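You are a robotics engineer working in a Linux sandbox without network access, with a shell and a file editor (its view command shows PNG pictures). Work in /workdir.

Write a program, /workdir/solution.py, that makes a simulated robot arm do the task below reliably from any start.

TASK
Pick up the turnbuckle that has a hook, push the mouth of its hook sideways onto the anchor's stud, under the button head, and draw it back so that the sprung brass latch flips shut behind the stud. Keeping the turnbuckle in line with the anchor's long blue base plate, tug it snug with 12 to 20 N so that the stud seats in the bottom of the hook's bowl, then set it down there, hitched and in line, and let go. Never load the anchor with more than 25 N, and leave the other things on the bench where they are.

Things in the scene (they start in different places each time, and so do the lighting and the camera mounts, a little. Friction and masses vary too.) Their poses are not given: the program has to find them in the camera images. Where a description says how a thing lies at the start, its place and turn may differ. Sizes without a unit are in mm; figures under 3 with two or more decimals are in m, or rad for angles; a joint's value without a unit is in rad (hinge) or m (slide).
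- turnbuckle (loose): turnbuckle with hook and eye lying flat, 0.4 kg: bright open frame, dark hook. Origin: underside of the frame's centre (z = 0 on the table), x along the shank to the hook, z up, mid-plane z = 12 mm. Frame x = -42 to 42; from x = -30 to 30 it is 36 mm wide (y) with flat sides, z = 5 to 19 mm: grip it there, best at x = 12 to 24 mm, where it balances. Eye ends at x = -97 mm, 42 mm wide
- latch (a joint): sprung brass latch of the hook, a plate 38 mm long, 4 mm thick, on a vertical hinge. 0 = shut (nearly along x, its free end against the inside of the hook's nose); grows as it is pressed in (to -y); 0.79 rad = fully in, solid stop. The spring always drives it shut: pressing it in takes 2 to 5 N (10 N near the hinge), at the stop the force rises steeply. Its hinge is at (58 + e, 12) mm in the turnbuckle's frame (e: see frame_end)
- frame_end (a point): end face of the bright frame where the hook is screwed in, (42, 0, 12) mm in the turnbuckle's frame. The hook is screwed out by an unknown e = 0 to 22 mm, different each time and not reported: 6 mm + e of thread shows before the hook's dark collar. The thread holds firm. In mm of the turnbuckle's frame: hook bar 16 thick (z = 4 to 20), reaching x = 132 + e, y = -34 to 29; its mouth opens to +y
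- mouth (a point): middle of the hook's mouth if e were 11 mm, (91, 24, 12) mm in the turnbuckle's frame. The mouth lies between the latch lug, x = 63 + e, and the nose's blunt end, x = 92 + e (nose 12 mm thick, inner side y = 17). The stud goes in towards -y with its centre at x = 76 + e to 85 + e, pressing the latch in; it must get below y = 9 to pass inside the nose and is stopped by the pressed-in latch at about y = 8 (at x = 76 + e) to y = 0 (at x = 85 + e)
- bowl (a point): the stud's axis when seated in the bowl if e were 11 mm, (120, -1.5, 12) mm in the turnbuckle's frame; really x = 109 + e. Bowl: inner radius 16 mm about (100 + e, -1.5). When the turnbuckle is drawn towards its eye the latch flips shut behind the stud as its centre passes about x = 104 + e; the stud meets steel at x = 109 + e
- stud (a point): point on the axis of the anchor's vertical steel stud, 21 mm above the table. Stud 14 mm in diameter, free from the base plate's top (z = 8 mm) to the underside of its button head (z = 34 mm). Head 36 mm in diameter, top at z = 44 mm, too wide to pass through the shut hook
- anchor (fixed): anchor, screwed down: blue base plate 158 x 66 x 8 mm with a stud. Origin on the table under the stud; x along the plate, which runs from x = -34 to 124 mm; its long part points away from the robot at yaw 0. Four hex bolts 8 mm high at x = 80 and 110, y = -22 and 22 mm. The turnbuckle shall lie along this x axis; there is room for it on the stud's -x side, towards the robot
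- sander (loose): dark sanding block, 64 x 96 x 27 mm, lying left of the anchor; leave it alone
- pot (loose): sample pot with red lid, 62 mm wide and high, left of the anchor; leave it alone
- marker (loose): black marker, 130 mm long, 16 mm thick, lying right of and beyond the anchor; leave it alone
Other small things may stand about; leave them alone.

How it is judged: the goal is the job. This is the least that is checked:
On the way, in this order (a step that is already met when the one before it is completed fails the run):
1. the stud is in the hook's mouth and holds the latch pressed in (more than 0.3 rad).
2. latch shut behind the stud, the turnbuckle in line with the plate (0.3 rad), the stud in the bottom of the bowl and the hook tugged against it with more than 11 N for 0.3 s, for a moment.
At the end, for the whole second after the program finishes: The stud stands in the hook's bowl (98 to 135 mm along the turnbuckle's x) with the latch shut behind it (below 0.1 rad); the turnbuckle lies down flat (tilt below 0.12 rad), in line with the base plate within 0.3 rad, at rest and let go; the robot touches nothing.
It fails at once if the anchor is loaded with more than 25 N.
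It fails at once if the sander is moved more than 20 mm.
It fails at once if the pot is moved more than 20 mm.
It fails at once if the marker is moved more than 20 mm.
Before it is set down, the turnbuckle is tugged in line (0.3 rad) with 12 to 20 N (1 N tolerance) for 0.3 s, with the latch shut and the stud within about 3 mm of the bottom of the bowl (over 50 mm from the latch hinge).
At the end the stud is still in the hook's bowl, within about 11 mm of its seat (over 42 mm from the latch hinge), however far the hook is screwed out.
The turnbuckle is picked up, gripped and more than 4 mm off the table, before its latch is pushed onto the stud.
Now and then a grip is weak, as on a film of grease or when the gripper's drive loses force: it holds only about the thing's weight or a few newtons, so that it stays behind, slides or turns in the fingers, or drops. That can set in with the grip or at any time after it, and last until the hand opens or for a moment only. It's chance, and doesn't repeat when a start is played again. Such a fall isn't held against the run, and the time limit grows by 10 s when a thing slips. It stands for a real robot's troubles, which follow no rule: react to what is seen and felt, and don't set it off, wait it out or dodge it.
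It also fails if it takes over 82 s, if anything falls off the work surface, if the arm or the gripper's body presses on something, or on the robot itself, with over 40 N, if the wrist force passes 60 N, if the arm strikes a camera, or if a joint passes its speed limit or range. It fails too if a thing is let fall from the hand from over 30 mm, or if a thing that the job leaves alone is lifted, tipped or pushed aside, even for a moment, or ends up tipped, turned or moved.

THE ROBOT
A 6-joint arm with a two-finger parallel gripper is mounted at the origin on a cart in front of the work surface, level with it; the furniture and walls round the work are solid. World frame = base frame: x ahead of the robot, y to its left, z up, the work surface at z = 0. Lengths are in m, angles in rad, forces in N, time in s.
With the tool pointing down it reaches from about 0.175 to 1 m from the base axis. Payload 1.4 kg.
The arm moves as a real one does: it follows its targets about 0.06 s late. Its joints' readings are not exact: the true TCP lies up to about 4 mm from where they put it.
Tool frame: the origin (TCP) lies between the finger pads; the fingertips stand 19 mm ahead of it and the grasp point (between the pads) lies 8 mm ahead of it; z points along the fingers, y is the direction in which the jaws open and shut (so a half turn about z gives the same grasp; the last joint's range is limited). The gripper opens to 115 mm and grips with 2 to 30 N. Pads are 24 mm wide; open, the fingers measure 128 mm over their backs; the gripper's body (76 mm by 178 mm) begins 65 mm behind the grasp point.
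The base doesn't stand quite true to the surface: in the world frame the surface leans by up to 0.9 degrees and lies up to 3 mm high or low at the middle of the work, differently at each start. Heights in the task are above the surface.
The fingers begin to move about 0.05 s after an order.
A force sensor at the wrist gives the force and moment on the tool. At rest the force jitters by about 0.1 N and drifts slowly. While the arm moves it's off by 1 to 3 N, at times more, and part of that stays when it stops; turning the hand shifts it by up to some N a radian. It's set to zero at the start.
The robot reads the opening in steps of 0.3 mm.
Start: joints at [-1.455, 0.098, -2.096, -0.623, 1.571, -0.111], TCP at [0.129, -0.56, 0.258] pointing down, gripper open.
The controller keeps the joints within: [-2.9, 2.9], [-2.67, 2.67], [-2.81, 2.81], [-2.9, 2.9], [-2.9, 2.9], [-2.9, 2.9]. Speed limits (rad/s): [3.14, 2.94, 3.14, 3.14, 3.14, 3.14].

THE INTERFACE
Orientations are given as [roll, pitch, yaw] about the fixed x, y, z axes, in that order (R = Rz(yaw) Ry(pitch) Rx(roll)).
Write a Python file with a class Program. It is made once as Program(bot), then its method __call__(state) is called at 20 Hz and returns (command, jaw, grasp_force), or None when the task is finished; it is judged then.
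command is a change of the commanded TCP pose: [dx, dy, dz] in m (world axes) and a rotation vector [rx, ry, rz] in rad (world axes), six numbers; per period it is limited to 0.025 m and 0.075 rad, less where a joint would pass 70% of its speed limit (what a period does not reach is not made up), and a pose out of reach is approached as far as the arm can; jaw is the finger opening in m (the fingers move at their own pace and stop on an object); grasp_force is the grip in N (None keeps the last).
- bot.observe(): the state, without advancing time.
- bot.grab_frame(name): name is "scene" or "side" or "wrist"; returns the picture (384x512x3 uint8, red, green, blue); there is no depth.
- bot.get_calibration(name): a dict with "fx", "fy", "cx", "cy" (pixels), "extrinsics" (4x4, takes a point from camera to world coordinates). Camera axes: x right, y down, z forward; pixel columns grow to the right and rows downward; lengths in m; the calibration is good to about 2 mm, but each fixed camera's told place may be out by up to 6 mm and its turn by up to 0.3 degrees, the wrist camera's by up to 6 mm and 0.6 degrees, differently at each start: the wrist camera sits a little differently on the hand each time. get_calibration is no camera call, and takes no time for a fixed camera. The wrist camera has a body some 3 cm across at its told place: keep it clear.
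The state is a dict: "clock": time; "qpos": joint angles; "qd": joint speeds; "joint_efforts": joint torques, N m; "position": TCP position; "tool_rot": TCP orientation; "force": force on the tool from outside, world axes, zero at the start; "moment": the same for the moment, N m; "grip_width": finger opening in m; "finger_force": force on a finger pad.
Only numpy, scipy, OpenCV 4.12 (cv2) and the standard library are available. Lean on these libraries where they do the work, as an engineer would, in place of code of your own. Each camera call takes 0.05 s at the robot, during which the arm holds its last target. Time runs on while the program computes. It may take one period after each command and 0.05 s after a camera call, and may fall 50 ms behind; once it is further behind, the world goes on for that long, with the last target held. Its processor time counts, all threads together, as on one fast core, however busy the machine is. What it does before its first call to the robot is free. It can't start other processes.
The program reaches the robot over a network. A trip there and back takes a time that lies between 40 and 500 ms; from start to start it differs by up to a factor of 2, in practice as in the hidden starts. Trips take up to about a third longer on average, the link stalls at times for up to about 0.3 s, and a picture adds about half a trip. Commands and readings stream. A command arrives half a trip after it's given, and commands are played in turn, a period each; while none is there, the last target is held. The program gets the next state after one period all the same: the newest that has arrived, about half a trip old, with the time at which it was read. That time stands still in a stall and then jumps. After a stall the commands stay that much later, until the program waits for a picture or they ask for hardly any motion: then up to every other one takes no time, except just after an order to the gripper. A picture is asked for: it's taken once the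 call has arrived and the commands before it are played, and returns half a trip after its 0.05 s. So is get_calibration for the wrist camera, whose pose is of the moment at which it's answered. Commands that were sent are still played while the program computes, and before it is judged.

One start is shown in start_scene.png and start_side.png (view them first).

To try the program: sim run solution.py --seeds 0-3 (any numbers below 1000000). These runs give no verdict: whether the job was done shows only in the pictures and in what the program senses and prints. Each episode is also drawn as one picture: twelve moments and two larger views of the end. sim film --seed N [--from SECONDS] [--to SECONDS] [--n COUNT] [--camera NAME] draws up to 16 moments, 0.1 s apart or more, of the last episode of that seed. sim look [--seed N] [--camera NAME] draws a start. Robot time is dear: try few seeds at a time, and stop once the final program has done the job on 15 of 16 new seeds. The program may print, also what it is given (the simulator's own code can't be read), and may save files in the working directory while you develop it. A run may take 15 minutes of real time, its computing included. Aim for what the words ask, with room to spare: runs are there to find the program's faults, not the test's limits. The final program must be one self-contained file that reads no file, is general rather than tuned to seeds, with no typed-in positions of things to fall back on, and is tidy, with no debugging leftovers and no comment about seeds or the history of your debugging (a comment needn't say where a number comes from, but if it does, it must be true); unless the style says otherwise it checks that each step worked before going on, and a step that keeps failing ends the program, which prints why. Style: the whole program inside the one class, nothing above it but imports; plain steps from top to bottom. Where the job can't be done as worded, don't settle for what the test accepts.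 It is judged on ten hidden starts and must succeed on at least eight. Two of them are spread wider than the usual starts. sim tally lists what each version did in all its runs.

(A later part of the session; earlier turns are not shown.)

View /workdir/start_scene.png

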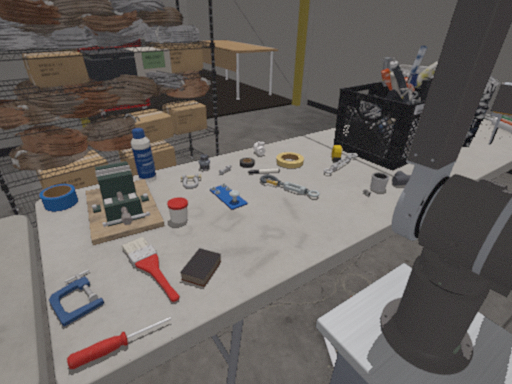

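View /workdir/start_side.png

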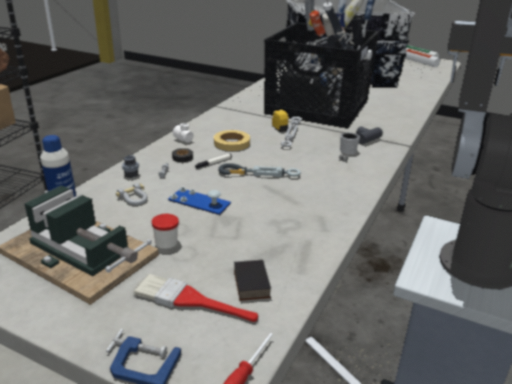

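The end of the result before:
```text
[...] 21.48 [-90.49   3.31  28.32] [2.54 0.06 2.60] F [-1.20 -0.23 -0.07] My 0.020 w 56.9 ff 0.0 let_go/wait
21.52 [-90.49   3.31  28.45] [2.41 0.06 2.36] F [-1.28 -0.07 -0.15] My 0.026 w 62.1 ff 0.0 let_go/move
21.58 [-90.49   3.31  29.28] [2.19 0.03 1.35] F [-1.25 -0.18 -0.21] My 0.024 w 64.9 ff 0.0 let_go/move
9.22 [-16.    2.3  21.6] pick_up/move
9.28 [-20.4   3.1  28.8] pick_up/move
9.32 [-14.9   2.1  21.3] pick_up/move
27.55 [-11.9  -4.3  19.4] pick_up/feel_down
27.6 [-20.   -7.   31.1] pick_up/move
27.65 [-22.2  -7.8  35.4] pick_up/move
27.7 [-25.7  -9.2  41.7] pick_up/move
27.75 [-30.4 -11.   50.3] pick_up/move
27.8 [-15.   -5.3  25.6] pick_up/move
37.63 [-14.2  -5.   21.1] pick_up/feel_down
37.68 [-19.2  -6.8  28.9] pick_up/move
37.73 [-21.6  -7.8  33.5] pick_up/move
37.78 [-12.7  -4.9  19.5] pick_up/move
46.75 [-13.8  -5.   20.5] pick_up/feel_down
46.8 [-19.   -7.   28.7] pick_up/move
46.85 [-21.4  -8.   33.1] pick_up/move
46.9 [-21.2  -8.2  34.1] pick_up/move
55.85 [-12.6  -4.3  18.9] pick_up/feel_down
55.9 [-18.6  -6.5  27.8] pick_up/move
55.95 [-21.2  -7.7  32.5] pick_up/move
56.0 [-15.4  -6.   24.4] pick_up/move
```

```bash
cd /workdir; python3 - <<'E'
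import pickle,numpy as np,cv2
F,L=pickle.load(open('data/r000.pkl','rb'))
ims=[F[1]['im']]+[pickle.load(open(f'data/q{q}.pkl','rb'))[0][i][0] for q,i in ((0,0),(1,1),(2,1))]
rows=[]
for im in ims:
    g=(255*(im[...,::-1]/255.)**0.5).astype(np.uint8)
    rows.append(np.hstack([cv2.resize(g[235:,a:b],None,fx=3.5,fy=3.5,interpolation=cv2.INTER_CUBIC) for a,b in ((0,130),(350,480))]))
    print(im[300:320,50:70].mean((0,1)),im[300:320,50:70].std((0,1)))
cv2.imwrite('m.png',np.vstack([np.hstack(rows[:2]),np.hstack(rows[2:])]))
E
```

View /workdir/m.png

```text
[16.81   17.0725 17.9025] [4.77272459 4.65856671 4.66079325]
[14.305  14.2775 14.3475] [4.11667038 4.22024807 4.08738838]
[20.3675 20.1075 20.06  ] [20.9707521  19.57270916 17.49546798]
[15.81   15.5775 15.9625] [4.59063176 4.66518957 4.63045287]
```

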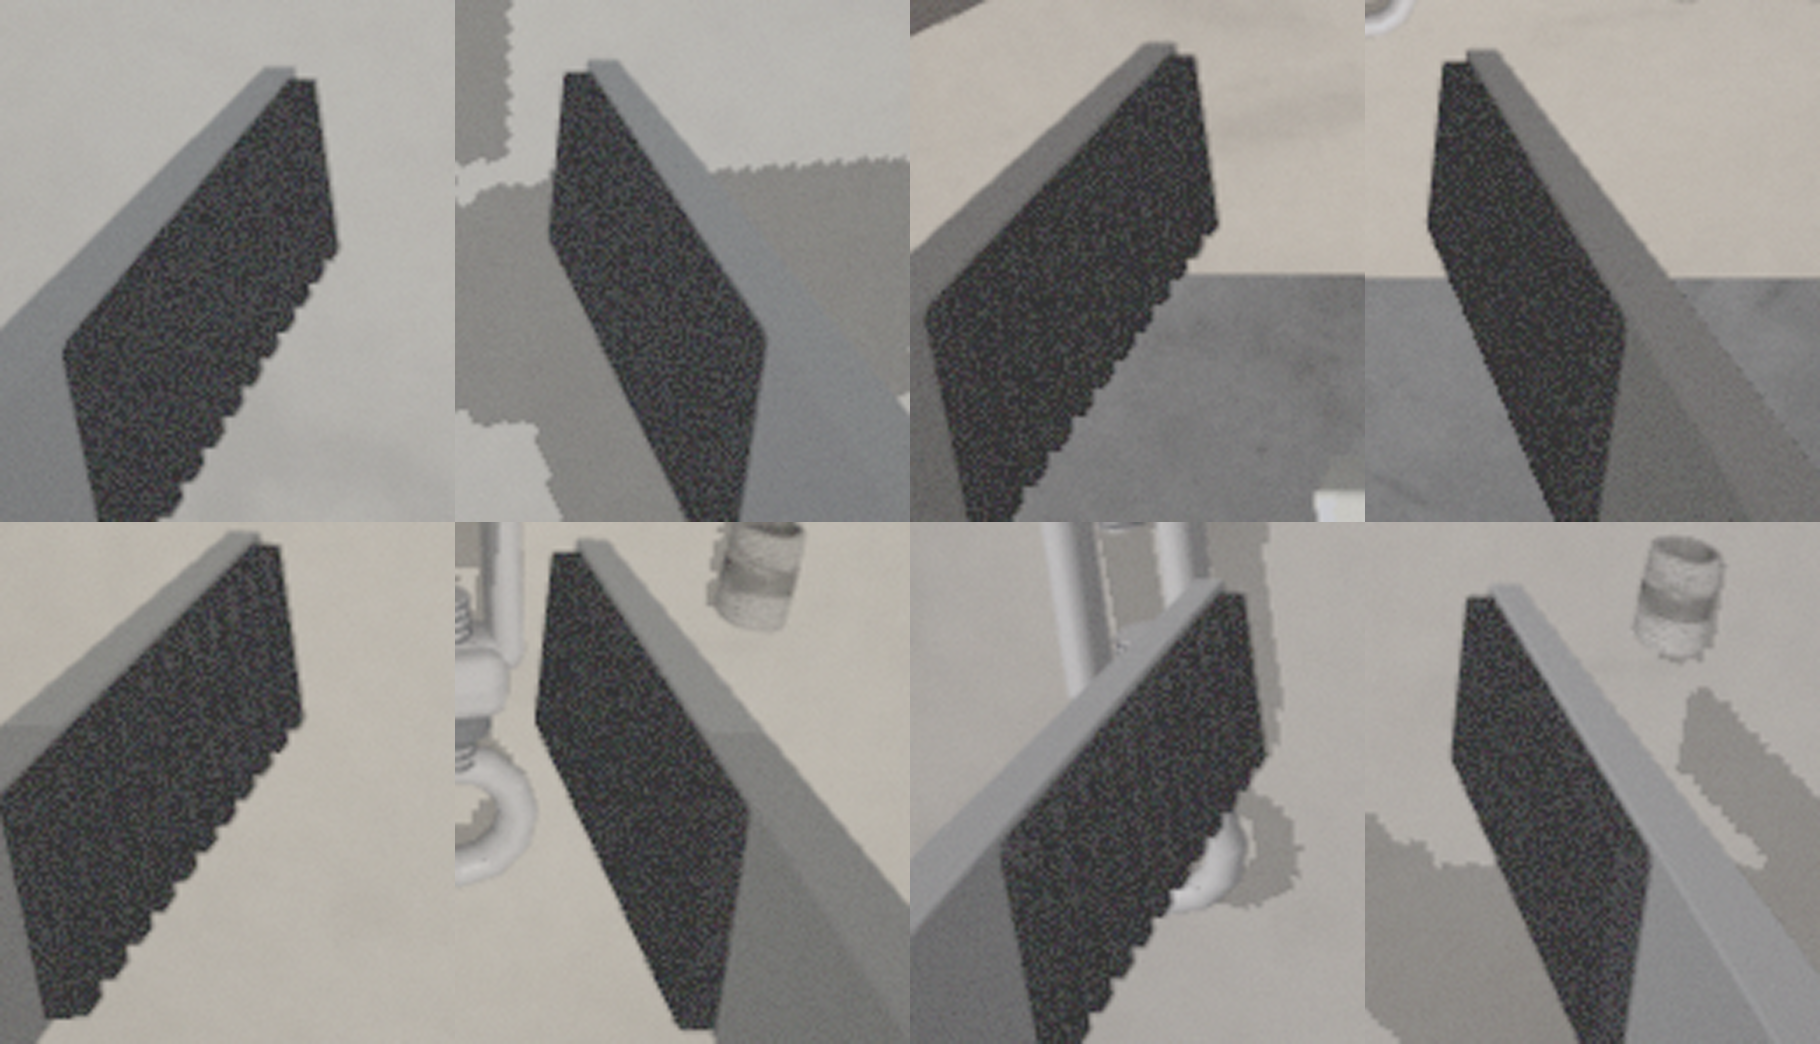

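```bash
cd /workdir; cat > solution.py <<'E'
import cv2
import numpy as np
from scipy.interpolate import CubicSpline
from scipy.spatial.transform import Rotation


class Program:
    """Hitches the turnbuckle's hook on the anchor's stud, tugs it snug and sets it down.

    Poses are 4x4 matrices in m. The "hook frame" is the turnbuckle's frame moved along x
    by the screwed-out length e, so that the hook's figures do not depend on e. Fingers,
    hook and stud are all measured with the wrist camera, so that the errors of its mount
    and of the arm cancel. A step that fails raises RuntimeError; the turnbuckle is then
    put down, found again and gripped anew.
    """

    PERIOD = 0.05
    TRIES = 5

    # Places of the hand from which the bench is searched, one after the other.
    LOOKOUTS = ((0.67, -0.07, 0.48), (0.58, -0.2, 0.48), (0.72, 0.12, 0.45), (0.52, 0.1, 0.48))

    # The hook bar's centre line in the hook frame: x, y and radius in mm.
    HOOK_BAR = ((60, -3.5, 8), (71.4, -14.8, 8), (83.2, -22.5, 8), (100, -25.5, 8), (117, -18.5, 8),
                (124, -1.5, 8), (117.5, 14.5, 7.3), (108, 21.5, 6.5), (98, 23, 6))
    HINGE = (0.058, 0.012)
    HOOK_MID, STUD_MID = 0.012, 0.021

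    # The stud's way into the hook, in the hook frame.
    CLEAR = (0.080, 0.064)
    FRONT = (0.080, 0.038)
    MOUTH = (0.080, 0.014)
    PRESSED = (0.085, 0.007)
    BOWL = (0.100, -0.0015)
    LATCHED = (0.1055, -0.0015)
    SEAT = (0.109, -0.0015)

    WIDE, NARROW, FRAME_WIDTH = 0.115, 0.062, 0.036
    FINGERTIP = 0.019
    GRIP_HEIGHT = FINGERTIP + 0.0035
    CARRY_HEIGHT = 0.06
    FIRM, SOFT = 30.0, 9.0
    TUG, TUG_MARGIN = 16.0, 2.5
    PUSH_LIMIT = 12.0

    # Layers of a picture.
    STEEL, BLUE, BLACK, BRASS = range(4)
    PAD = (12, 18.5, -27, 2.5)
    PIN = (23, 3)

    def __init__(self, bot):
        cv2.setNumThreads(1)
        self.build_models()
        self.bot = bot
        self.lens = bot.get_calibration("wrist")
        self.state = bot.observe()
        self.mount = np.linalg.inv(self.hand()) @ np.array(self.lens["extrinsics"])
        self.target, self.jaw, self.grip = self.hand(), self.WIDE, self.FIRM
        self.anchor = self.hook = self.in_hand = None
        self.steps = self.job()

    def __call__(self, state):
        self.fresh = state["clock"] > self.state["clock"]
        self.state = state
        return next(self.steps, None)

    # ---------------------------------------------------------------- the job

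    def job(self):
        for _ in range(self.TRIES):
            try:
                yield from self.locate()
                yield from self.pick_up()
                if self.inside_hook():
                    yield from self.lift_on_stud()
                else:
                    yield from self.bring_to_stud()
                    yield from self.press_latch()
                yield from self.draw_back()
                yield from self.tug()
                yield from self.set_down()
                yield from self.check_result()
                self.say("done: hitched, tugged and set down")
                return
            except RuntimeError as error:
                why = str(error)
                self.say(f"step failed: {why}")
            yield from self.set_down()
        self.say(f"giving up after {self.TRIES} tries: {why}")

    def locate(self):
        """Finds the anchor and the turnbuckle, and ends above the turnbuckle."""
        if self.hook is not None and (yield from self.inspect()):
            return
        for lookout in self.LOOKOUTS:
            yield from self.move(self.hand_down(lookout, 0.0), 0.5)
            yield from self.look()
            if self.anchor is None:
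                self.anchor = self.find_anchor()
            if self.hook is None:
                self.hook = self.find_hook()
            if self.anchor is not None and self.hook is not None and (yield from self.inspect()):
                return
        self.hook = None
        raise RuntimeError(f"the {'anchor' if self.anchor is None else 'turnbuckle'} is not to be seen")

    def inspect(self):
        """Looks at the whole turnbuckle where it is thought to lie; tells whether it is there."""
        x, y, _ = self.apply(self.hook, (0.05, 0, 0))
        yield from self.move(self.hand_down((x, y, 0.17), self.yaw(self.hook)), 0.35)
        yield from self.look()
        self.calibrate_mount()
        self.hook = self.find_hook()
        if self.hook is None:
            return False
        if self.at_anchor():
            self.measure_anchor()
        self.say(f"DBG hook {self.hook[:3,3]*1e3} {self.yaw(self.hook):.3f} e {self.screw*1e3:.1f} score {self.score:.2f} anchor {self.anchor[:3,3]*1e3} {self.yaw(self.anchor):.3f}")
        return True

    def pick_up(self):
        """Grips the frame where it balances and notes how the hook sits in the hand."""
        balance = (0.012 + self.screw * 12 / 22 - self.screw, 0, 0)
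        self.jaw, self.grip = self.NARROW, self.FIRM
        above = self.apply(self.hook, balance) + (0, 0, self.FINGERTIP + 0.04)
        yield from self.move(self.hand_down(above, self.yaw(self.hook)), 0.2)
        yield from self.look()
        hook, _, share = self.fit_hook(self.hook, self.screw, 0.008, (0.005, 0.005, 0.004, 0.002, 0.03, 0))
        if share < 0.6:
            raise RuntimeError("the turnbuckle is not seen under the hand")
        self.hook = hook
        self.bench = (self.anchor if self.at_anchor() else hook)[2, 3]
        self.say(f"DBG low {share:.2f} {self.hook[:3,3]*1e3} {self.yaw(self.hook):.3f}")

        x, y, _ = self.apply(hook, balance)
        yield from self.note_free_force()
        yield from self.move(self.hand_down((x, y, self.bench + self.GRIP_HEIGHT + 0.006), self.yaw(hook)),
                             0.06, self.check_load)
        yield from self.move(self.at_height(self.GRIP_HEIGHT), 0.015, self.check_load)
        yield from self.settle()
        self.jaw = 0.0
        yield from self.wait_for(lambda: self.state["finger_force"] > 1, 1.5)
        yield from self.look()
        self.width = self.state["grip_width"]
        if abs(self.width - self.FRAME_WIDTH) > 0.003:
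            raise RuntimeError(f"the fingers closed to {1000 * self.width:.0f} mm, not on the frame")

        centred = self.pose((x, y, 0), self.yaw(self.hand())) @ self.pose((-balance[0], 0, hook[2, 3]))
        hook, _, share = self.fit_hook(centred, self.screw, 0.005, (0.003, 0.002, 0.002, 0.002, 0.015, 0))
        if share < 0.6:
            raise RuntimeError("the hook is not seen in front of the fingers")
        self.hook = hook
        self.in_hand = self.as_gripped = np.linalg.inv(self.hand()) @ hook
        self.say(f"DBG gripped {self.width*1e3:.1f} {share:.2f} {self.in_hand[:3,3]*1e3} yaw {self.yaw(self.in_hand):.3f} z {hook[2,3]*1e3:.1f}")

    def lift_on_stud(self):
        """Lifts the turnbuckle no higher than the stud's head allows."""
        level = self.anchor[2, 3] + self.STUD_MID - self.HOOK_MID
        yield from self.move(self.pose((0, 0, level - self.hook[2, 3])) @ self.target, 0.02, self.check_load)
        yield from self.check_grip()
        yield from self.note_free_force()

    def bring_to_stud(self):
        """Carries the turnbuckle to the anchor and holds it in line, its mouth before the stud."""
        if self.under_head():
            yield from self.lift_on_stud()
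            x, y = self.stud()
            away = np.array([0.0, 1.0]) if y > 0 and x < 0.125 else self.stud() - self.BOWL
            step = -0.055 * self.hook[:3, :2] @ away / np.linalg.norm(away)
            yield from self.move(self.pose(step) @ self.target, 0.04, self.check_load)
        yield from self.move(self.at_height(self.GRIP_HEIGHT + self.CARRY_HEIGHT), 0.12, self.check_fingers)
        yield from self.check_grip()
        yield from self.move(self.hand_for(self.CLEAR, 0.05), 0.25, self.check_fingers)
        self.bench = self.anchor[2, 3]
        yield from self.check_grip()
        self.measure_anchor()
        self.bench = self.anchor[2, 3]
        yield from self.note_free_force()
        yield from self.move(self.hand_for(self.CLEAR, 0.002), 0.08, self.check_load)
        yield from self.check_grip()
        yield from self.move(self.hand_for(self.FRONT), 0.05, self.check_load)
        yield from self.check_grip()
        self.measure_anchor()
        yield from self.note_free_force()

    def press_latch(self):
        """Pushes the mouth sideways onto the stud, which presses the latch in."""
        yield from self.move(self.hand_for(self.MOUTH), 0.03, self.check_load)
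        yield from self.move(self.hand_for(self.PRESSED), 0.02, self.check_load)
        yield from self.check_grip()
        if np.linalg.norm(self.stud() - self.PRESSED) > 0.005:
            raise RuntimeError("the stud did not enter the mouth")

    def draw_back(self):
        """Draws the hook back until the stud is just short of the bowl's bottom."""
        yield from self.move(self.hand_for(self.BOWL), 0.025, self.check_load)
        yield from self.move(self.hand_for(self.LATCHED), 0.01, self.check_load)
        yield from self.check_grip()
        self.say(f"DBG latch {self.latch_angle():.3f}")

    def tug(self):
        axes = self.anchor[:3, :3]
        for _ in range(200):
            pull, side, _ = (self.state["force"] - self.free_force) @ axes
            if pull > 8:
                break
            yield self.command(self.pose(axes @ (-0.0001, 0, 0)) @ self.target)
        yield from self.wait(1.0)
        for _ in range(60):
            pull, side, _ = (self.state["force"] - self.free_force) @ axes
            yield self.command(self.pose(axes @ (-np.clip((16 - pull) * 0.00001, -0.0001, 0.00005), 0, 0)) @ self.target)
        yield from self.check_grip()
        self.say(f"DBG latch {self.latch_angle():.3f}")
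        for _ in range(60):
            pull, side, _ = (self.state["force"] - self.free_force) @ axes
            if pull < 5:
                break
            yield self.command(self.pose(axes @ (0.0002, 0, 0)) @ self.target)

    def set_down(self):
        """Lowers what is between the fingers, opens them and lifts them clear.

        The last of the way is made with a soft grip, in which the turnbuckle can
        settle with its hook on the plate and its frame on the bench.
        """
        if self.in_hand is not None:
            self.hook, self.in_hand = self.hand() @ self.in_hand, None
            if self.state["grip_width"] > 0.02:
                if self.target[2, 3] > self.bench + self.GRIP_HEIGHT + 0.025:
                    yield from self.move(self.at_height(self.GRIP_HEIGHT + 0.02), 0.06)
                self.grip = self.SOFT
                yield from self.settle()
                yield from self.note_free_force()
                while (self.target[2, 3] > self.bench + self.GRIP_HEIGHT + 0.001
                       and self.state["force"][2] - self.free_force[2] < 4.5):
                    yield self.command(self.pose((0, 0, -0.0004)) @ self.target)
                yield from self.settle()
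        if self.jaw < self.WIDE:
            self.jaw = self.NARROW
            yield from self.wait_for(lambda: self.state["grip_width"] > self.NARROW - 0.005, 1.5)
            yield from self.move(self.pose((0, 0, 0.05)) @ self.target, 0.15)
            self.jaw = self.WIDE

    def check_result(self):
        if not (yield from self.inspect()):
            raise RuntimeError("the turnbuckle is not seen on the anchor")
        askew = self.yaw(np.linalg.inv(self.anchor) @ self.hook)
        self.say(f"DBG final {self.stud()*1e3} askew {askew:.3f} latch {self.latch_angle():.3f}")
        if np.linalg.norm(self.stud() - self.SEAT) > 0.007 or abs(askew) > 0.2 or self.latch_angle() > 0.2:
            raise RuntimeError("the turnbuckle does not lie hitched and in line")

    # ---------------------------------------------------------------- checks

    def check_fingers(self):
        if self.in_hand is not None and abs(self.state["grip_width"] - self.width) > 0.002:
            raise RuntimeError("the turnbuckle has slipped and the fingers have moved")

    def check_load(self):
        self.check_fingers()
        if np.linalg.norm(self.state["force"] - self.free_force) > self.PUSH_LIMIT:
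            raise RuntimeError("the hand or the hook has run into something")

    def check_grip(self):
        """Makes sure in a new picture that the hook still sits in the hand as it was gripped."""
        yield from self.look()
        self.check_fingers()
        hand, bowl = self.hand(), (*self.BOWL, self.HOOK_MID)
        hook, _, share = self.fit_hook(hand @ self.in_hand, self.screw, 0.005, (0.003, 0.001, 0.003, 0.002, 0.01, 0))
        shift = self.apply(hook, bowl) - self.apply(hand @ self.as_gripped, bowl)
        self.say(f"DBG grip share {share:.2f} shift {shift * 1000}")
        if share < 0.6 or np.linalg.norm(shift) > 0.003:
            raise RuntimeError("the turnbuckle has slipped in the fingers")
        self.hook, self.in_hand = hook, np.linalg.inv(hand) @ hook
        self.say(f"DBG    stud {self.apply(np.linalg.inv(self.hook), self.apply(self.anchor, (0, 0, self.STUD_MID)))*1000}")

    def stud(self):
        """The stud's axis in the hook frame."""
        return self.apply(np.linalg.inv(self.hook) @ self.anchor, (0, 0, self.STUD_MID))[:2]

    def at_anchor(self):
        return np.linalg.norm(self.stud() - self.BOWL) < 0.09

    def inside_hook(self):
        return np.linalg.norm(self.stud() - self.BOWL) < 0.014

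    def under_head(self):
        """Whether the hook would come near the stud's head if it were lifted."""
        return np.linalg.norm(self.hook_discs[:, :2] - self.stud(), axis=1).min() < 0.033

    def latch_angle(self):
        """How far the latch's blade is turned in from where it is shut."""
        step, reach = 0.0005, 80
        brass = self.from_above(self.BRASS, self.hook @ self.pose((*self.HINGE, self.HOOK_MID)), step, reach)
        y, x = (np.array(np.nonzero(brass > 0.5)) - reach) * step
        blade = (np.hypot(x, y) > 0.014) & (x > 0)
        return 0.08 - np.median(np.arctan2(y, x)[blade]) if blade.sum() > 40 else np.inf

    def say(self, text):
        print(f"{self.state['clock']:5.1f} s  {text}")

    # ---------------------------------------------------------------- moving

    def command(self, target):
        turn = Rotation.from_matrix(target[:3, :3] @ self.target[:3, :3].T).as_rotvec()
        step = np.r_[target[:3, 3] - self.target[:3, 3], turn]
        self.target = target
        return step, self.jaw, self.grip

    def move(self, goal, speed, check=None):
        """A straight minimum-jerk move at up to the given speed; check is called every period."""
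        start = self.target
        way = goal[:3, 3] - start[:3, 3]
        turn = Rotation.from_matrix(goal[:3, :3] @ start[:3, :3].T).as_rotvec()
        length = np.linalg.norm(way)
        duration = max(1.875 * length / speed, 1.875 * np.linalg.norm(turn), 3.2 * np.sqrt(length), 0.3)
        for time in np.linspace(0, 1, int(duration / self.PERIOD) + 2)[1:]:
            if check:
                check()
            part = time ** 3 * (10 - 15 * time + 6 * time ** 2)
            target = self.pose(start[:3, 3] + part * way)
            target[:3, :3] = Rotation.from_rotvec(part * turn).as_matrix() @ start[:3, :3]
            yield self.command(target)

    def wait_for(self, condition, timeout):
        until = self.state["clock"] + timeout - 0.01
        while self.state["clock"] < until and not condition():
            yield self.command(self.target)

    def wait(self, seconds):
        yield from self.wait_for(lambda: False, seconds)

    def settle(self):
        yield from self.wait(0.2)
        yield from self.wait_for(lambda: np.abs(self.state["qd"]).max() < 0.015, 0.6)

    def note_free_force(self):
        """Notes what the wrist sensor reads while nothing is touched."""
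        forces = []
        for _ in range(3):
            yield from self.wait(self.PERIOD)
            forces.append(self.state["force"])
        self.free_force = np.mean(forces, axis=0)

    def hand(self):
        return self.pose(self.state["position"], *self.state["tool_rot"][::-1])

    def hand_down(self, place, yaw):
        return self.pose(place, yaw, roll=np.pi)

    def at_height(self, height):
        """The commanded pose, moved to a height above the bench."""
        return self.pose((0, 0, self.bench + height - self.target[2, 3])) @ self.target

    def hand_for(self, stud, extra_height=0.0):
        """The hand pose that holds the hook in line with the plate, the stud at the given place in it."""
        goal = self.hand_down((0, 0, 0), self.yaw(self.anchor) + self.yaw(self.in_hand))
        place = self.apply(self.anchor, (0, 0, self.STUD_MID + extra_height))
        goal[:3, 3] = place - self.apply(goal @ self.in_hand, (*stud, self.HOOK_MID))
        return goal

    # ---------------------------------------------------------------- geometry

    @staticmethod
    def pose(place=(0, 0, 0), yaw=0.0, pitch=0.0, roll=0.0):
        matrix = np.eye(4)
        matrix[:3, :3] = Rotation.from_euler("xyz", [roll, pitch, yaw]).as_matrix()
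        matrix[:3, 3] = place
        return matrix

    @staticmethod
    def apply(pose, points):
        return np.asarray(points) @ pose[:3, :3].T + pose[:3, 3]

    @staticmethod
    def yaw(pose):
        return np.arctan2(pose[1, 0], pose[0, 0])

    @staticmethod
    def edge(xy, z, half, radius, normal, layer, on_body=False):
        """Rows of an outline, from sizes in mm.

        A row is an edge's cross-section: an upright line of the given half height about
        x, y, z, thickened by radius; then the outward normal, the picture's layer in
        which the edge shows, and whether it lies on the body, e behind the hook frame.
        """
        rows = np.zeros((len(xy), 9))
        rows[:, :2], rows[:, 2], rows[:, 3], rows[:, 4] = xy, z, half, radius
        rows[:, :5] /= 1000
        rows[:, 5:7], rows[:, 7], rows[:, 8] = normal, layer, on_body
        return rows

    @staticmethod
    def arc(start, stop, count):
        angle = np.radians(np.linspace(start, stop, count))
        return np.c_[np.cos(angle), np.sin(angle)]

    def build_models(self):
        """Outlines for the fine fits, and chains of discs (x, y, radius) for search and masks."""
        edge, line, steel, blue = self.edge, np.linspace, self.STEEL, self.BLUE
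        curve = CubicSpline(np.arange(len(self.HOOK_BAR)), self.HOOK_BAR)
        along = line(0, len(self.HOOK_BAR) - 1, 49)
        bar, heading = curve(along), curve(along, 1)[:, :2]
        outward = heading[:, ::-1] * (1, -1) / np.linalg.norm(heading, axis=1)[:, None]
        eye, pin, head = self.arc(45, 315, 24), self.arc(0, 324, 10), self.arc(0, 354, 60)

        hook = [edge(bar[1:, :2], 12, 0, bar[1:, 2], outward[1:], steel),
                edge(bar[7:-4, :2], 12, 0, bar[7:-4, 2], -outward[7:-4], steel),
                edge(np.tile(bar[-1, :2], (6, 1)), 12, 0, bar[-1, 2], self.arc(105, 205, 6), steel),
                edge(self.PIN[1] * pin + (58, 12), self.PIN[0], 0, 0, pin, steel),
                edge(line((50, 0), (53, 0), 3), 12, 0, 10.5, (0, -1), steel)]
        anchor = [edge(16 * head, 38, 2, 2, head, steel)]
        body = [np.c_[16 * self.arc(0, 345, 24) - (76, 0), np.full(24, 5)]]
        for side in (1, -1):
            hook += [edge(16 * eye - (76, 0), 12, 0, 5, side * eye, steel, True),
                     edge(line((-26, 13.5 * side), (26, 13.5 * side), 14), 12, 2.5, 4.5, (0, side), steel, True)]
            anchor += [edge(line((-28, 32 * side), (118, 32 * side), 45), 4, 3, 1, (0, side), blue),
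                       edge(line((45 + 78 * side, -27), (45 + 78 * side, 27), 18), 4, 3, 1, (side, 0), blue)]
            body += [line((-30, 13.5 * side, 4.5), (30, 13.5 * side, 4.5), 20),
                     line((33 * side, -6, 9), (33 * side, 6, 9), 3),
                     line((20 * side, 0, 6), (60 * side, 0, 6), 10)]
        self.hook_outline, self.anchor_outline = np.vstack(hook), np.vstack(anchor)
        self.hook_discs = np.vstack([bar, (52, 0, 9)]) / 1000
        self.body_discs = np.vstack(body) / 1000
        self.latch_discs = line((58, 12, 5), (94, 15, 3), 12) / 1000

    # ---------------------------------------------------------------- seeing

    def look(self):
        """Takes a wrist picture at rest and splits it into layers by its ratio of blue to red.

        Unlike brightness, that ratio is the same in the arm's shadow: steel is a
        little bluer than the bench, the plate much bluer, brass much redder.
        """
        yield from self.settle()
        colour = self.bot.grab_frame("wrist").astype(np.float32) + 1
        self.state = self.bot.observe()
        self.place_camera(colour.shape[:2])
        tint = cv2.GaussianBlur(np.log(colour[..., 2] / colour[..., 0]), (0, 0), 0.8)
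        tint -= np.median(tint[(self.seen > 0) & (np.abs(tint) < 0.45)][::7])
        blue = np.clip((tint - 0.25) / 0.5, 0, 1)
        self.layers = [np.clip(tint / 0.13, 0, 1) - blue, blue,
                       np.clip((60 - colour.mean(axis=2)) / 35, 0, 1), np.clip((-tint - 0.2) / 0.4, 0, 1)]

    def place_camera(self, shape):
        """Works out the camera's projection and which pixels the fingers leave free."""
        hand, lens = self.hand(), self.lens
        self.camera = hand @ self.mount
        self.eye = self.camera[:3, 3]
        intrinsics = np.array([[lens["fx"], 0, lens["cx"]], [0, lens["fy"], lens["cy"]], [0, 0, 1]])
        self.projection = intrinsics @ np.linalg.inv(self.camera)[:3]
        self.seen = np.ones(shape, np.uint8)
        half = self.state["grip_width"] / 2
        for side in (1, -1):
            corners = [(x, side * y, z) for x in (-0.016, 0.016) for y in (half - 0.003, half + 0.012)
                       for z in (-0.05, self.FINGERTIP + 0.002)]
            cv2.fillConvexPoly(self.seen, cv2.convexHull(self.project(self.apply(hand, corners)).astype(np.int32)), 0)

    def project(self, points):
        pixels = points @ self.projection[:, :3].T + self.projection[:, 3]
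        return (pixels[..., :2] / pixels[..., 2:]).astype(np.float32)

    def view_centre(self):
        """Where the camera's axis meets the bench."""
        axis = self.camera[:3, 2]
        return (self.eye - axis * self.eye[2] / axis[2])[:2]

    def from_above(self, layer, frame, step, reach):
        """A layer as it lies in the x-y plane of a frame; columns run along x, rows along y."""
        to_plane = np.array([[step, 0, -reach * step], [0, step, -reach * step], [0, 0, 0], [0, 0, 1]])
        return cv2.warpPerspective(self.layers[layer] * self.seen, self.projection @ frame @ to_plane,
                                   (2 * reach + 1,) * 2, flags=cv2.INTER_LINEAR | cv2.WARP_INVERSE_MAP)

    def calibrate_mount(self):
        """Shifts the camera's mount so that the black finger pads are seen where they are."""
        a, tip, base, thick = self.PAD
        corners = np.array([(a, base), (a, tip), (-a, tip), (-a, base)])
        middle = 500 * self.state["grip_width"] + thick / 2
        outline = np.vstack([self.edge(np.linspace(corners[i], corners[(i + 1) % 4], 16)[2:-2],
                                       side * middle, thick / 2, 0, normal, self.BLACK)
                             for i, normal in enumerate(((1, 0), (0, 1), (-1, 0), (0, -1))) for side in (1, -1)])
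        pads = self.hand() @ self.pose(roll=np.pi / 2)
        seen, _, share = self.fit(pads, outline, 0.0, np.ones_like(self.seen), 0.009, (0.01, 0.01, 0.01, 0, 0, 0))
        self.say(f"DBG mount {share:.2f} {self.hand()[:3, :3].T @ (seen - pads)[:3, 3] * 1e3}")
        if share < 0.6:
            raise RuntimeError("the finger pads are not seen")
        self.mount[:3, 3] -= self.hand()[:3, :3].T @ (seen - pads)[:3, 3]
        self.place_camera(self.seen.shape)

    def find_anchor(self):
        """Looks for a blue patch of the plate's size; the widest gap in it is the stud's head."""
        step, reach = 0.002, 250
        centre = self.view_centre()
        blue = self.from_above(self.BLUE, self.pose((*centre, 0.006)), step, reach) > 0.5
        for contour in cv2.findContours(blue.astype(np.uint8), cv2.RETR_EXTERNAL, cv2.CHAIN_APPROX_SIMPLE)[0]:
            middle, sides, angle = cv2.minAreaRect(contour)
            if np.abs(np.sort(sides) * step - (0.066, 0.158)).max() > 0.012:
                continue
            plate = cv2.fillConvexPoly(np.zeros(blue.shape, np.uint8), cv2.convexHull(contour), 1)
            gap = cv2.minMaxLoc(cv2.distanceTransform(plate * ~blue, cv2.DIST_L2, 3))[3]
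            yaw = np.radians(angle + 90 * (sides[0] < sides[1]))
            if np.subtract(gap, middle) @ (np.cos(yaw), np.sin(yaw)) > 0:
                yaw += np.pi
            guess = self.pose((*(centre + (np.array(middle) - reach) * step), 0), yaw) @ self.pose((-0.045, 0, 0))
            anchor, _, share = self.fit(guess, self.anchor_outline, 0.0, self.seen, 0.008,
                                        (0.01, 0.01, 0.003, 0, 0.05, 0))
            if share > 0.6:
                return anchor
        return None

    def measure_anchor(self):
        """Fits the anchor anew, leaving out what the hook covers."""
        mask = self.uncovered(self.hook, np.vstack([self.hook_discs, self.latch_discs]), [self.HOOK_MID])
        anchor, _, share = self.fit(self.anchor, self.anchor_outline, 0.0, mask, 0.014, (0.01, 0.01, 0.008, 0, 0.01, 0))
        if share < 0.6:
            raise RuntimeError("the anchor is not seen where it was")
        self.anchor = anchor
        self.say(f"DBG anchor share {share:.2f} {anchor[:3,3]*1000} {self.yaw(anchor):.3f} stud {self.apply(np.linalg.inv(self.hook), self.apply(self.anchor, (0, 0, self.STUD_MID)))*1000}")

    def find_hook(self):
        """Matches the turnbuckle's shape and its brass latch, first coarsely, then finely."""
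        place, span, yaw = self.view_centre(), 0.65 * self.eye[2], 0.0
        for step, turns, screws in ((0.004, np.radians(np.arange(0, 360, 6)), (0.011,)),
                                    (0.002, np.radians(np.arange(-6, 7, 2)), np.linspace(0.001, 0.021, 6))):
            size = int(0.148 / step)
            reach = size + int(span / step)
            frame = self.pose((*place, self.HOOK_MID))
            image = cv2.merge([self.from_above(layer, frame, step, reach) for layer in (self.STEEL, self.BRASS)])
            matches = []
            for turn in yaw + turns:
                for screw in screws:
                    scores = cv2.matchTemplate(image, self.template(turn, screw, step, size), cv2.TM_CCORR)
                    _, score, _, corner = cv2.minMaxLoc(scores)
                    matches.append((score, corner, turn, screw))
            score, corner, yaw, screw = max(matches)
            place, span = place + (np.array(corner) + size - reach) * step, 0.02
        self.score = score
        if score < 0.35:
            return None
        guess = self.pose((*place, 0), yaw) @ self.pose((screw - 0.02, 0, 0))
        hook, self.screw, share = self.fit_hook(guess, screw, 0.008, (0.01, 0.01, 0.006, 0, 0.1, 0.01))
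        return hook if share > 0.55 else None

    def template(self, yaw, screw, step, size):
        """Weights that reward steel and brass where the turnbuckle has them and not round about."""
        turn = self.pose(yaw=yaw)[:2, :2]
        layers = []
        for discs, weight in ((np.vstack([self.hook_discs + (screw, 0, 0), self.body_discs]), 0.75),
                              (self.latch_discs + (screw, 0, 0), 0.25)):
            shape = np.zeros((2 * size + 1,) * 2, np.uint8)
            centres = np.rint(16 * ((discs[:, :2] - (0.02, 0)) @ turn.T / step + size)).astype(int)
            for centre, radius in zip(centres.tolist(), (16 * (discs[:, 2] / step - 0.4)).astype(int).tolist()):
                cv2.circle(shape, centre, radius, 1, -1, shift=4)
            rim = cv2.dilate(shape, np.ones((2 * round(0.008 / step) + 1,) * 2)) - shape
            layers.append((weight * (shape / shape.sum() - rim / rim.sum())).astype(np.float32))
        return cv2.merge(layers)

    def fit_hook(self, guess, screw, reach, leeway):
        """Fits the turnbuckle, leaving out what the stud's head covers."""
        mask = self.seen
        if self.anchor is not None:
            mask = self.uncovered(self.anchor, np.array([[0, 0, 0.018]]), (0.034, 0.042))
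        return self.fit(guess, self.hook_outline, screw, mask, reach, leeway)

    def uncovered(self, pose, discs, heights):
        """The mask of what is seen, less the part that a chain of level discs covers."""
        mask = self.seen.copy()
        for height in heights:
            centres = self.apply(pose, np.c_[discs[:, :2], np.full(len(discs), height)])
            radii = (discs[:, 2] + 0.002) * self.lens["fx"] / np.linalg.norm(centres - self.eye, axis=1)
            for centre, radius in zip(self.project(centres).astype(int).tolist(), radii.astype(int).tolist()):
                cv2.circle(mask, centre, radius, 0, -1)
        return mask

    def fit(self, pose, outline, screw, mask, reach, leeway):
        """Moves an outline onto edges within reach in the picture, by reweighted least squares.

        leeway holds the expected error of x, y, z, pitch, yaw and e. Returns the pose,
        e and the share of the outline's visible points that lie on an edge.
        """
        on_body, layer = outline[:, 8], outline[:, 7].astype(int)
        stiffness, moved = 1 / np.maximum(leeway, 1e-7), np.zeros(6)
        for span in (reach, reach / 2, 0.002, 0.002):
            core = self.apply(pose, outline[:, :3] - np.outer(on_body, (screw, 0, 0)))
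            up, normal = pose[:3, 2], outline[:, 5:7] @ pose[:3, :2].T
            across = np.cross(np.cross(up, normal), core - self.eye)
            across *= (np.sign(np.sum(across * normal, axis=1)) / np.linalg.norm(across, axis=1))[:, None]
            rim = core + across * outline[:, 4:5] + np.outer(np.sign(across @ up) * outline[:, 3], up)
            pivot = core[on_body == 0].mean(axis=0)
            pixel = np.linalg.norm(pivot - self.eye) / self.lens["fx"]
            error, visible, found = self.find_edges(rim, across, layer, mask, span, pixel)

            lever = np.cross(rim - pivot, across)
            slope = np.c_[across, lever @ pose[:3, 1], lever[:, 2], -(across @ pose[:3, 0]) * on_body]
            change = np.zeros(6)
            for scale in np.geomspace(span, pixel, 5):
                weight = found / np.hypot(1, (error - slope @ change) / scale) / (2 * pixel)
                change = np.linalg.lstsq(np.vstack([slope * weight[:, None], np.diag(stiffness)]),
                                         np.r_[error * weight, -moved * stiffness], rcond=None)[0]
            shift = np.eye(4)
            shift[:3, :3] = Rotation.from_rotvec(change[3] * pose[:3, 1] + (0, 0, change[4])).as_matrix()
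            shift[:3, 3] = pivot + change[:3] - shift[:3, :3] @ pivot
            pose, screw, moved = shift @ pose, screw + change[5], moved + change
        agree = found & (np.abs(error - slope @ change) < max(1.5 * pixel, 0.001))
        self.dbg = (rim, across, error - slope @ change, found, visible)
        return pose, screw, agree.sum() / max(visible.sum(), 30)

    def find_edges(self, rim, across, layer, mask, span, pixel):
        """For each point of a rim: how far out its layer falls off, if the point is seen, if an edge is."""
        count = int(2 * max(span / pixel, 2.5))
        offsets = np.arange(-count - 6, count + 7) * pixel / 2
        spots = self.project(rim[:, None] + offsets[:, None] * across[:, None])
        profile = np.choose(layer[:, None], [cv2.remap(image, spots, None, cv2.INTER_LINEAR) for image in self.layers])
        free = cv2.remap(mask, spots, None, cv2.INTER_NEAREST) > 0
        kernel = np.array([[1, 2, 3, 4, 4, 3, 0, -3, -4, -4, -3, -2, -1]]) / 17
        fall = (cv2.filter2D(profile, -1, kernel) * free)[:, 6:-6]
        peak = np.maximum(fall - 0.85 * fall.max(axis=1, keepdims=True), 0) + 1e-9
        peak *= np.abs(np.arange(fall.shape[1]) - fall.argmax(axis=1)[:, None]) <= 3
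        visible = free[:, count:count + 13].all(axis=1)
        return peak @ offsets[6:-6] / peak.sum(axis=1), visible, visible & (fall.max(axis=1) > 0.3)
E
sed -i 's/^        super().look()/        yield from super().look()/; s/mount=s.mount,/mount=s.mount.copy(),/; s/screw=s.screw,/screw=getattr(s,"screw",0),/' tail.py
cat > off.py <<'E'
import pickle,numpy as np,cv2,time,glob,sys
from solution import Program
np.set_printoptions(precision=2,suppress=True,linewidth=200)
class Bot:
    def __init__(s,x): s.im,s.c,s.st=x
    def observe(s): return s.st
    def get_calibration(s,n): return s.c
    def grab_frame(s,n): return s.im
def load(x,cls=Program):
    if isinstance(x,dict):
        P=cls(Bot((x['im'],x['lens'],x['st'])));P.mount=x['mount'].copy()
    else: P=cls(Bot(x))
    P.settle=lambda:iter(())
    list(P.look());return P
def draw(P,im):
    rim,ac,err,found,vis=P.dbg
    for p,f,v,e in zip(P.project(rim),found,vis,err):
        cv2.circle(im,(int(p[0]*16),int(p[1]*16)),14,((0,255,0) if abs(e)<.001 else (0,255,255)) if f else (0,0,255) if v else (255,0,255),-1,shift=4)
E
cat > t1.py <<'E'
from off import *
import io,contextlib
from scipy.optimize import minimize
F,L=pickle.load(open('data/r000.pkl','rb'))
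fr=[F[0],F[1],F[9]]
for q in sorted(glob.glob('data/q*')): fr+=pickle.load(open(q,'rb'))[0]
Ps=[load(x) for x in fr];M=[P.mount.copy() for P in Ps]
def run(pad,verbose=False):
    E=[]
    for P,m in zip(Ps,M):
        P.mount=m.copy();P.place_camera(P.seen.shape);P.PAD=pad
        with contextlib.redirect_stdout(sys.stdout if verbose else io.StringIO()):
            try:P.calibrate_mount()
            except RuntimeError: pass
        E.append(np.where(P.dbg[3],P.dbg[2],np.nan))
    return np.array(E)*1e3
def cost(x):
    E=run((x[0],18.5,x[1],x[2]));return np.mean(np.minimum(np.nan_to_num(E,nan=1)**2,1))
for b in (-20,-25,-30,-35): print(b,cost((12,b,2.5)))
r=minimize(cost,(12,-27,2.5),method='Nelder-Mead',options=dict(maxfev=70,initial_simplex=np.array([(12,-27,2.5),(11,-27,2.5),(12,-30,2.5),(12,-27,2)])));print(r.x,r.fun)
E=run((r.x[0],18.5,r.x[1],r.x[2]),True);print(np.nanmean(E,0).reshape(8,-1))
E
python3 t1.py
```

```text
-20 0.4124886717114288
-25 0.37463405606124855
-30 0.21462298345704678
-35 0.46401765612632695
[ 10.84 -28.06   3.03] 0.06075404275998104
  3.3 s  DBG mount 1.00 [-2.1   3.45 -3.19]
  6.0 s  DBG mount 1.00 [-2.14  3.42 -3.12]
 23.6 s  DBG mount 1.00 [-2.12  3.44 -3.14]
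  4.1 s  DBG mount 0.98 [-0.05 -0.53 -2.42]
  6.2 s  DBG mount 1.00 [-0.   -0.56 -2.33]
  8.7 s  DBG mount 1.00 [-0.01 -0.56 -2.4 ]
  4.1 s  DBG mount 1.00 [ 4.98  0.46 -4.62]
  6.3 s  DBG mount 1.00 [ 4.98  0.5  -4.65]
  8.0 s  DBG mount 1.00 [ 4.94  0.51 -4.62]
  4.1 s  DBG mount 1.00 [-3.74  3.24  1.05]
  6.2 s  DBG mount 1.00 [-3.7   3.3   1.02]
  8.5 s  DBG mount 1.00 [-3.65  3.31  1.02]
[[ 0.17  0.17  0.14  0.11  0.12  0.1   0.09  0.05  0.08  0.07  0.04  0.04]
 [-0.1  -0.1  -0.13 -0.11 -0.09 -0.11 -0.11 -0.1  -0.1  -0.12 -0.09 -0.09]
 [ 0.07  0.09  0.06  0.07  0.06  0.05  0.06  0.07  0.02  0.07 -0.02  0.05]
 [-0.15 -0.12 -0.08 -0.12 -0.1  -0.08 -0.1  -0.09 -0.06 -0.06 -0.11 -0.07]
 [ 0.09  0.05 -0.26 -0.29  0.11  0.02 -0.5   0.12  0.13 -0.32 -0.24  0.13]
 [-0.06  0.03 -0.01 -0.02  0.04  0.04  0.1   0.13  0.13  0.15  0.14  0.14]
 [ 0.02 -0.01 -0.06 -0.03 -0.04 -0.05 -0.05 -0.02 -0.    0.15 -0.06  0.08]
 [ 0.05  0.04  0.02  0.06  0.03  0.05  0.04  0.06  0.07  0.03  0.06  0.06]]
```

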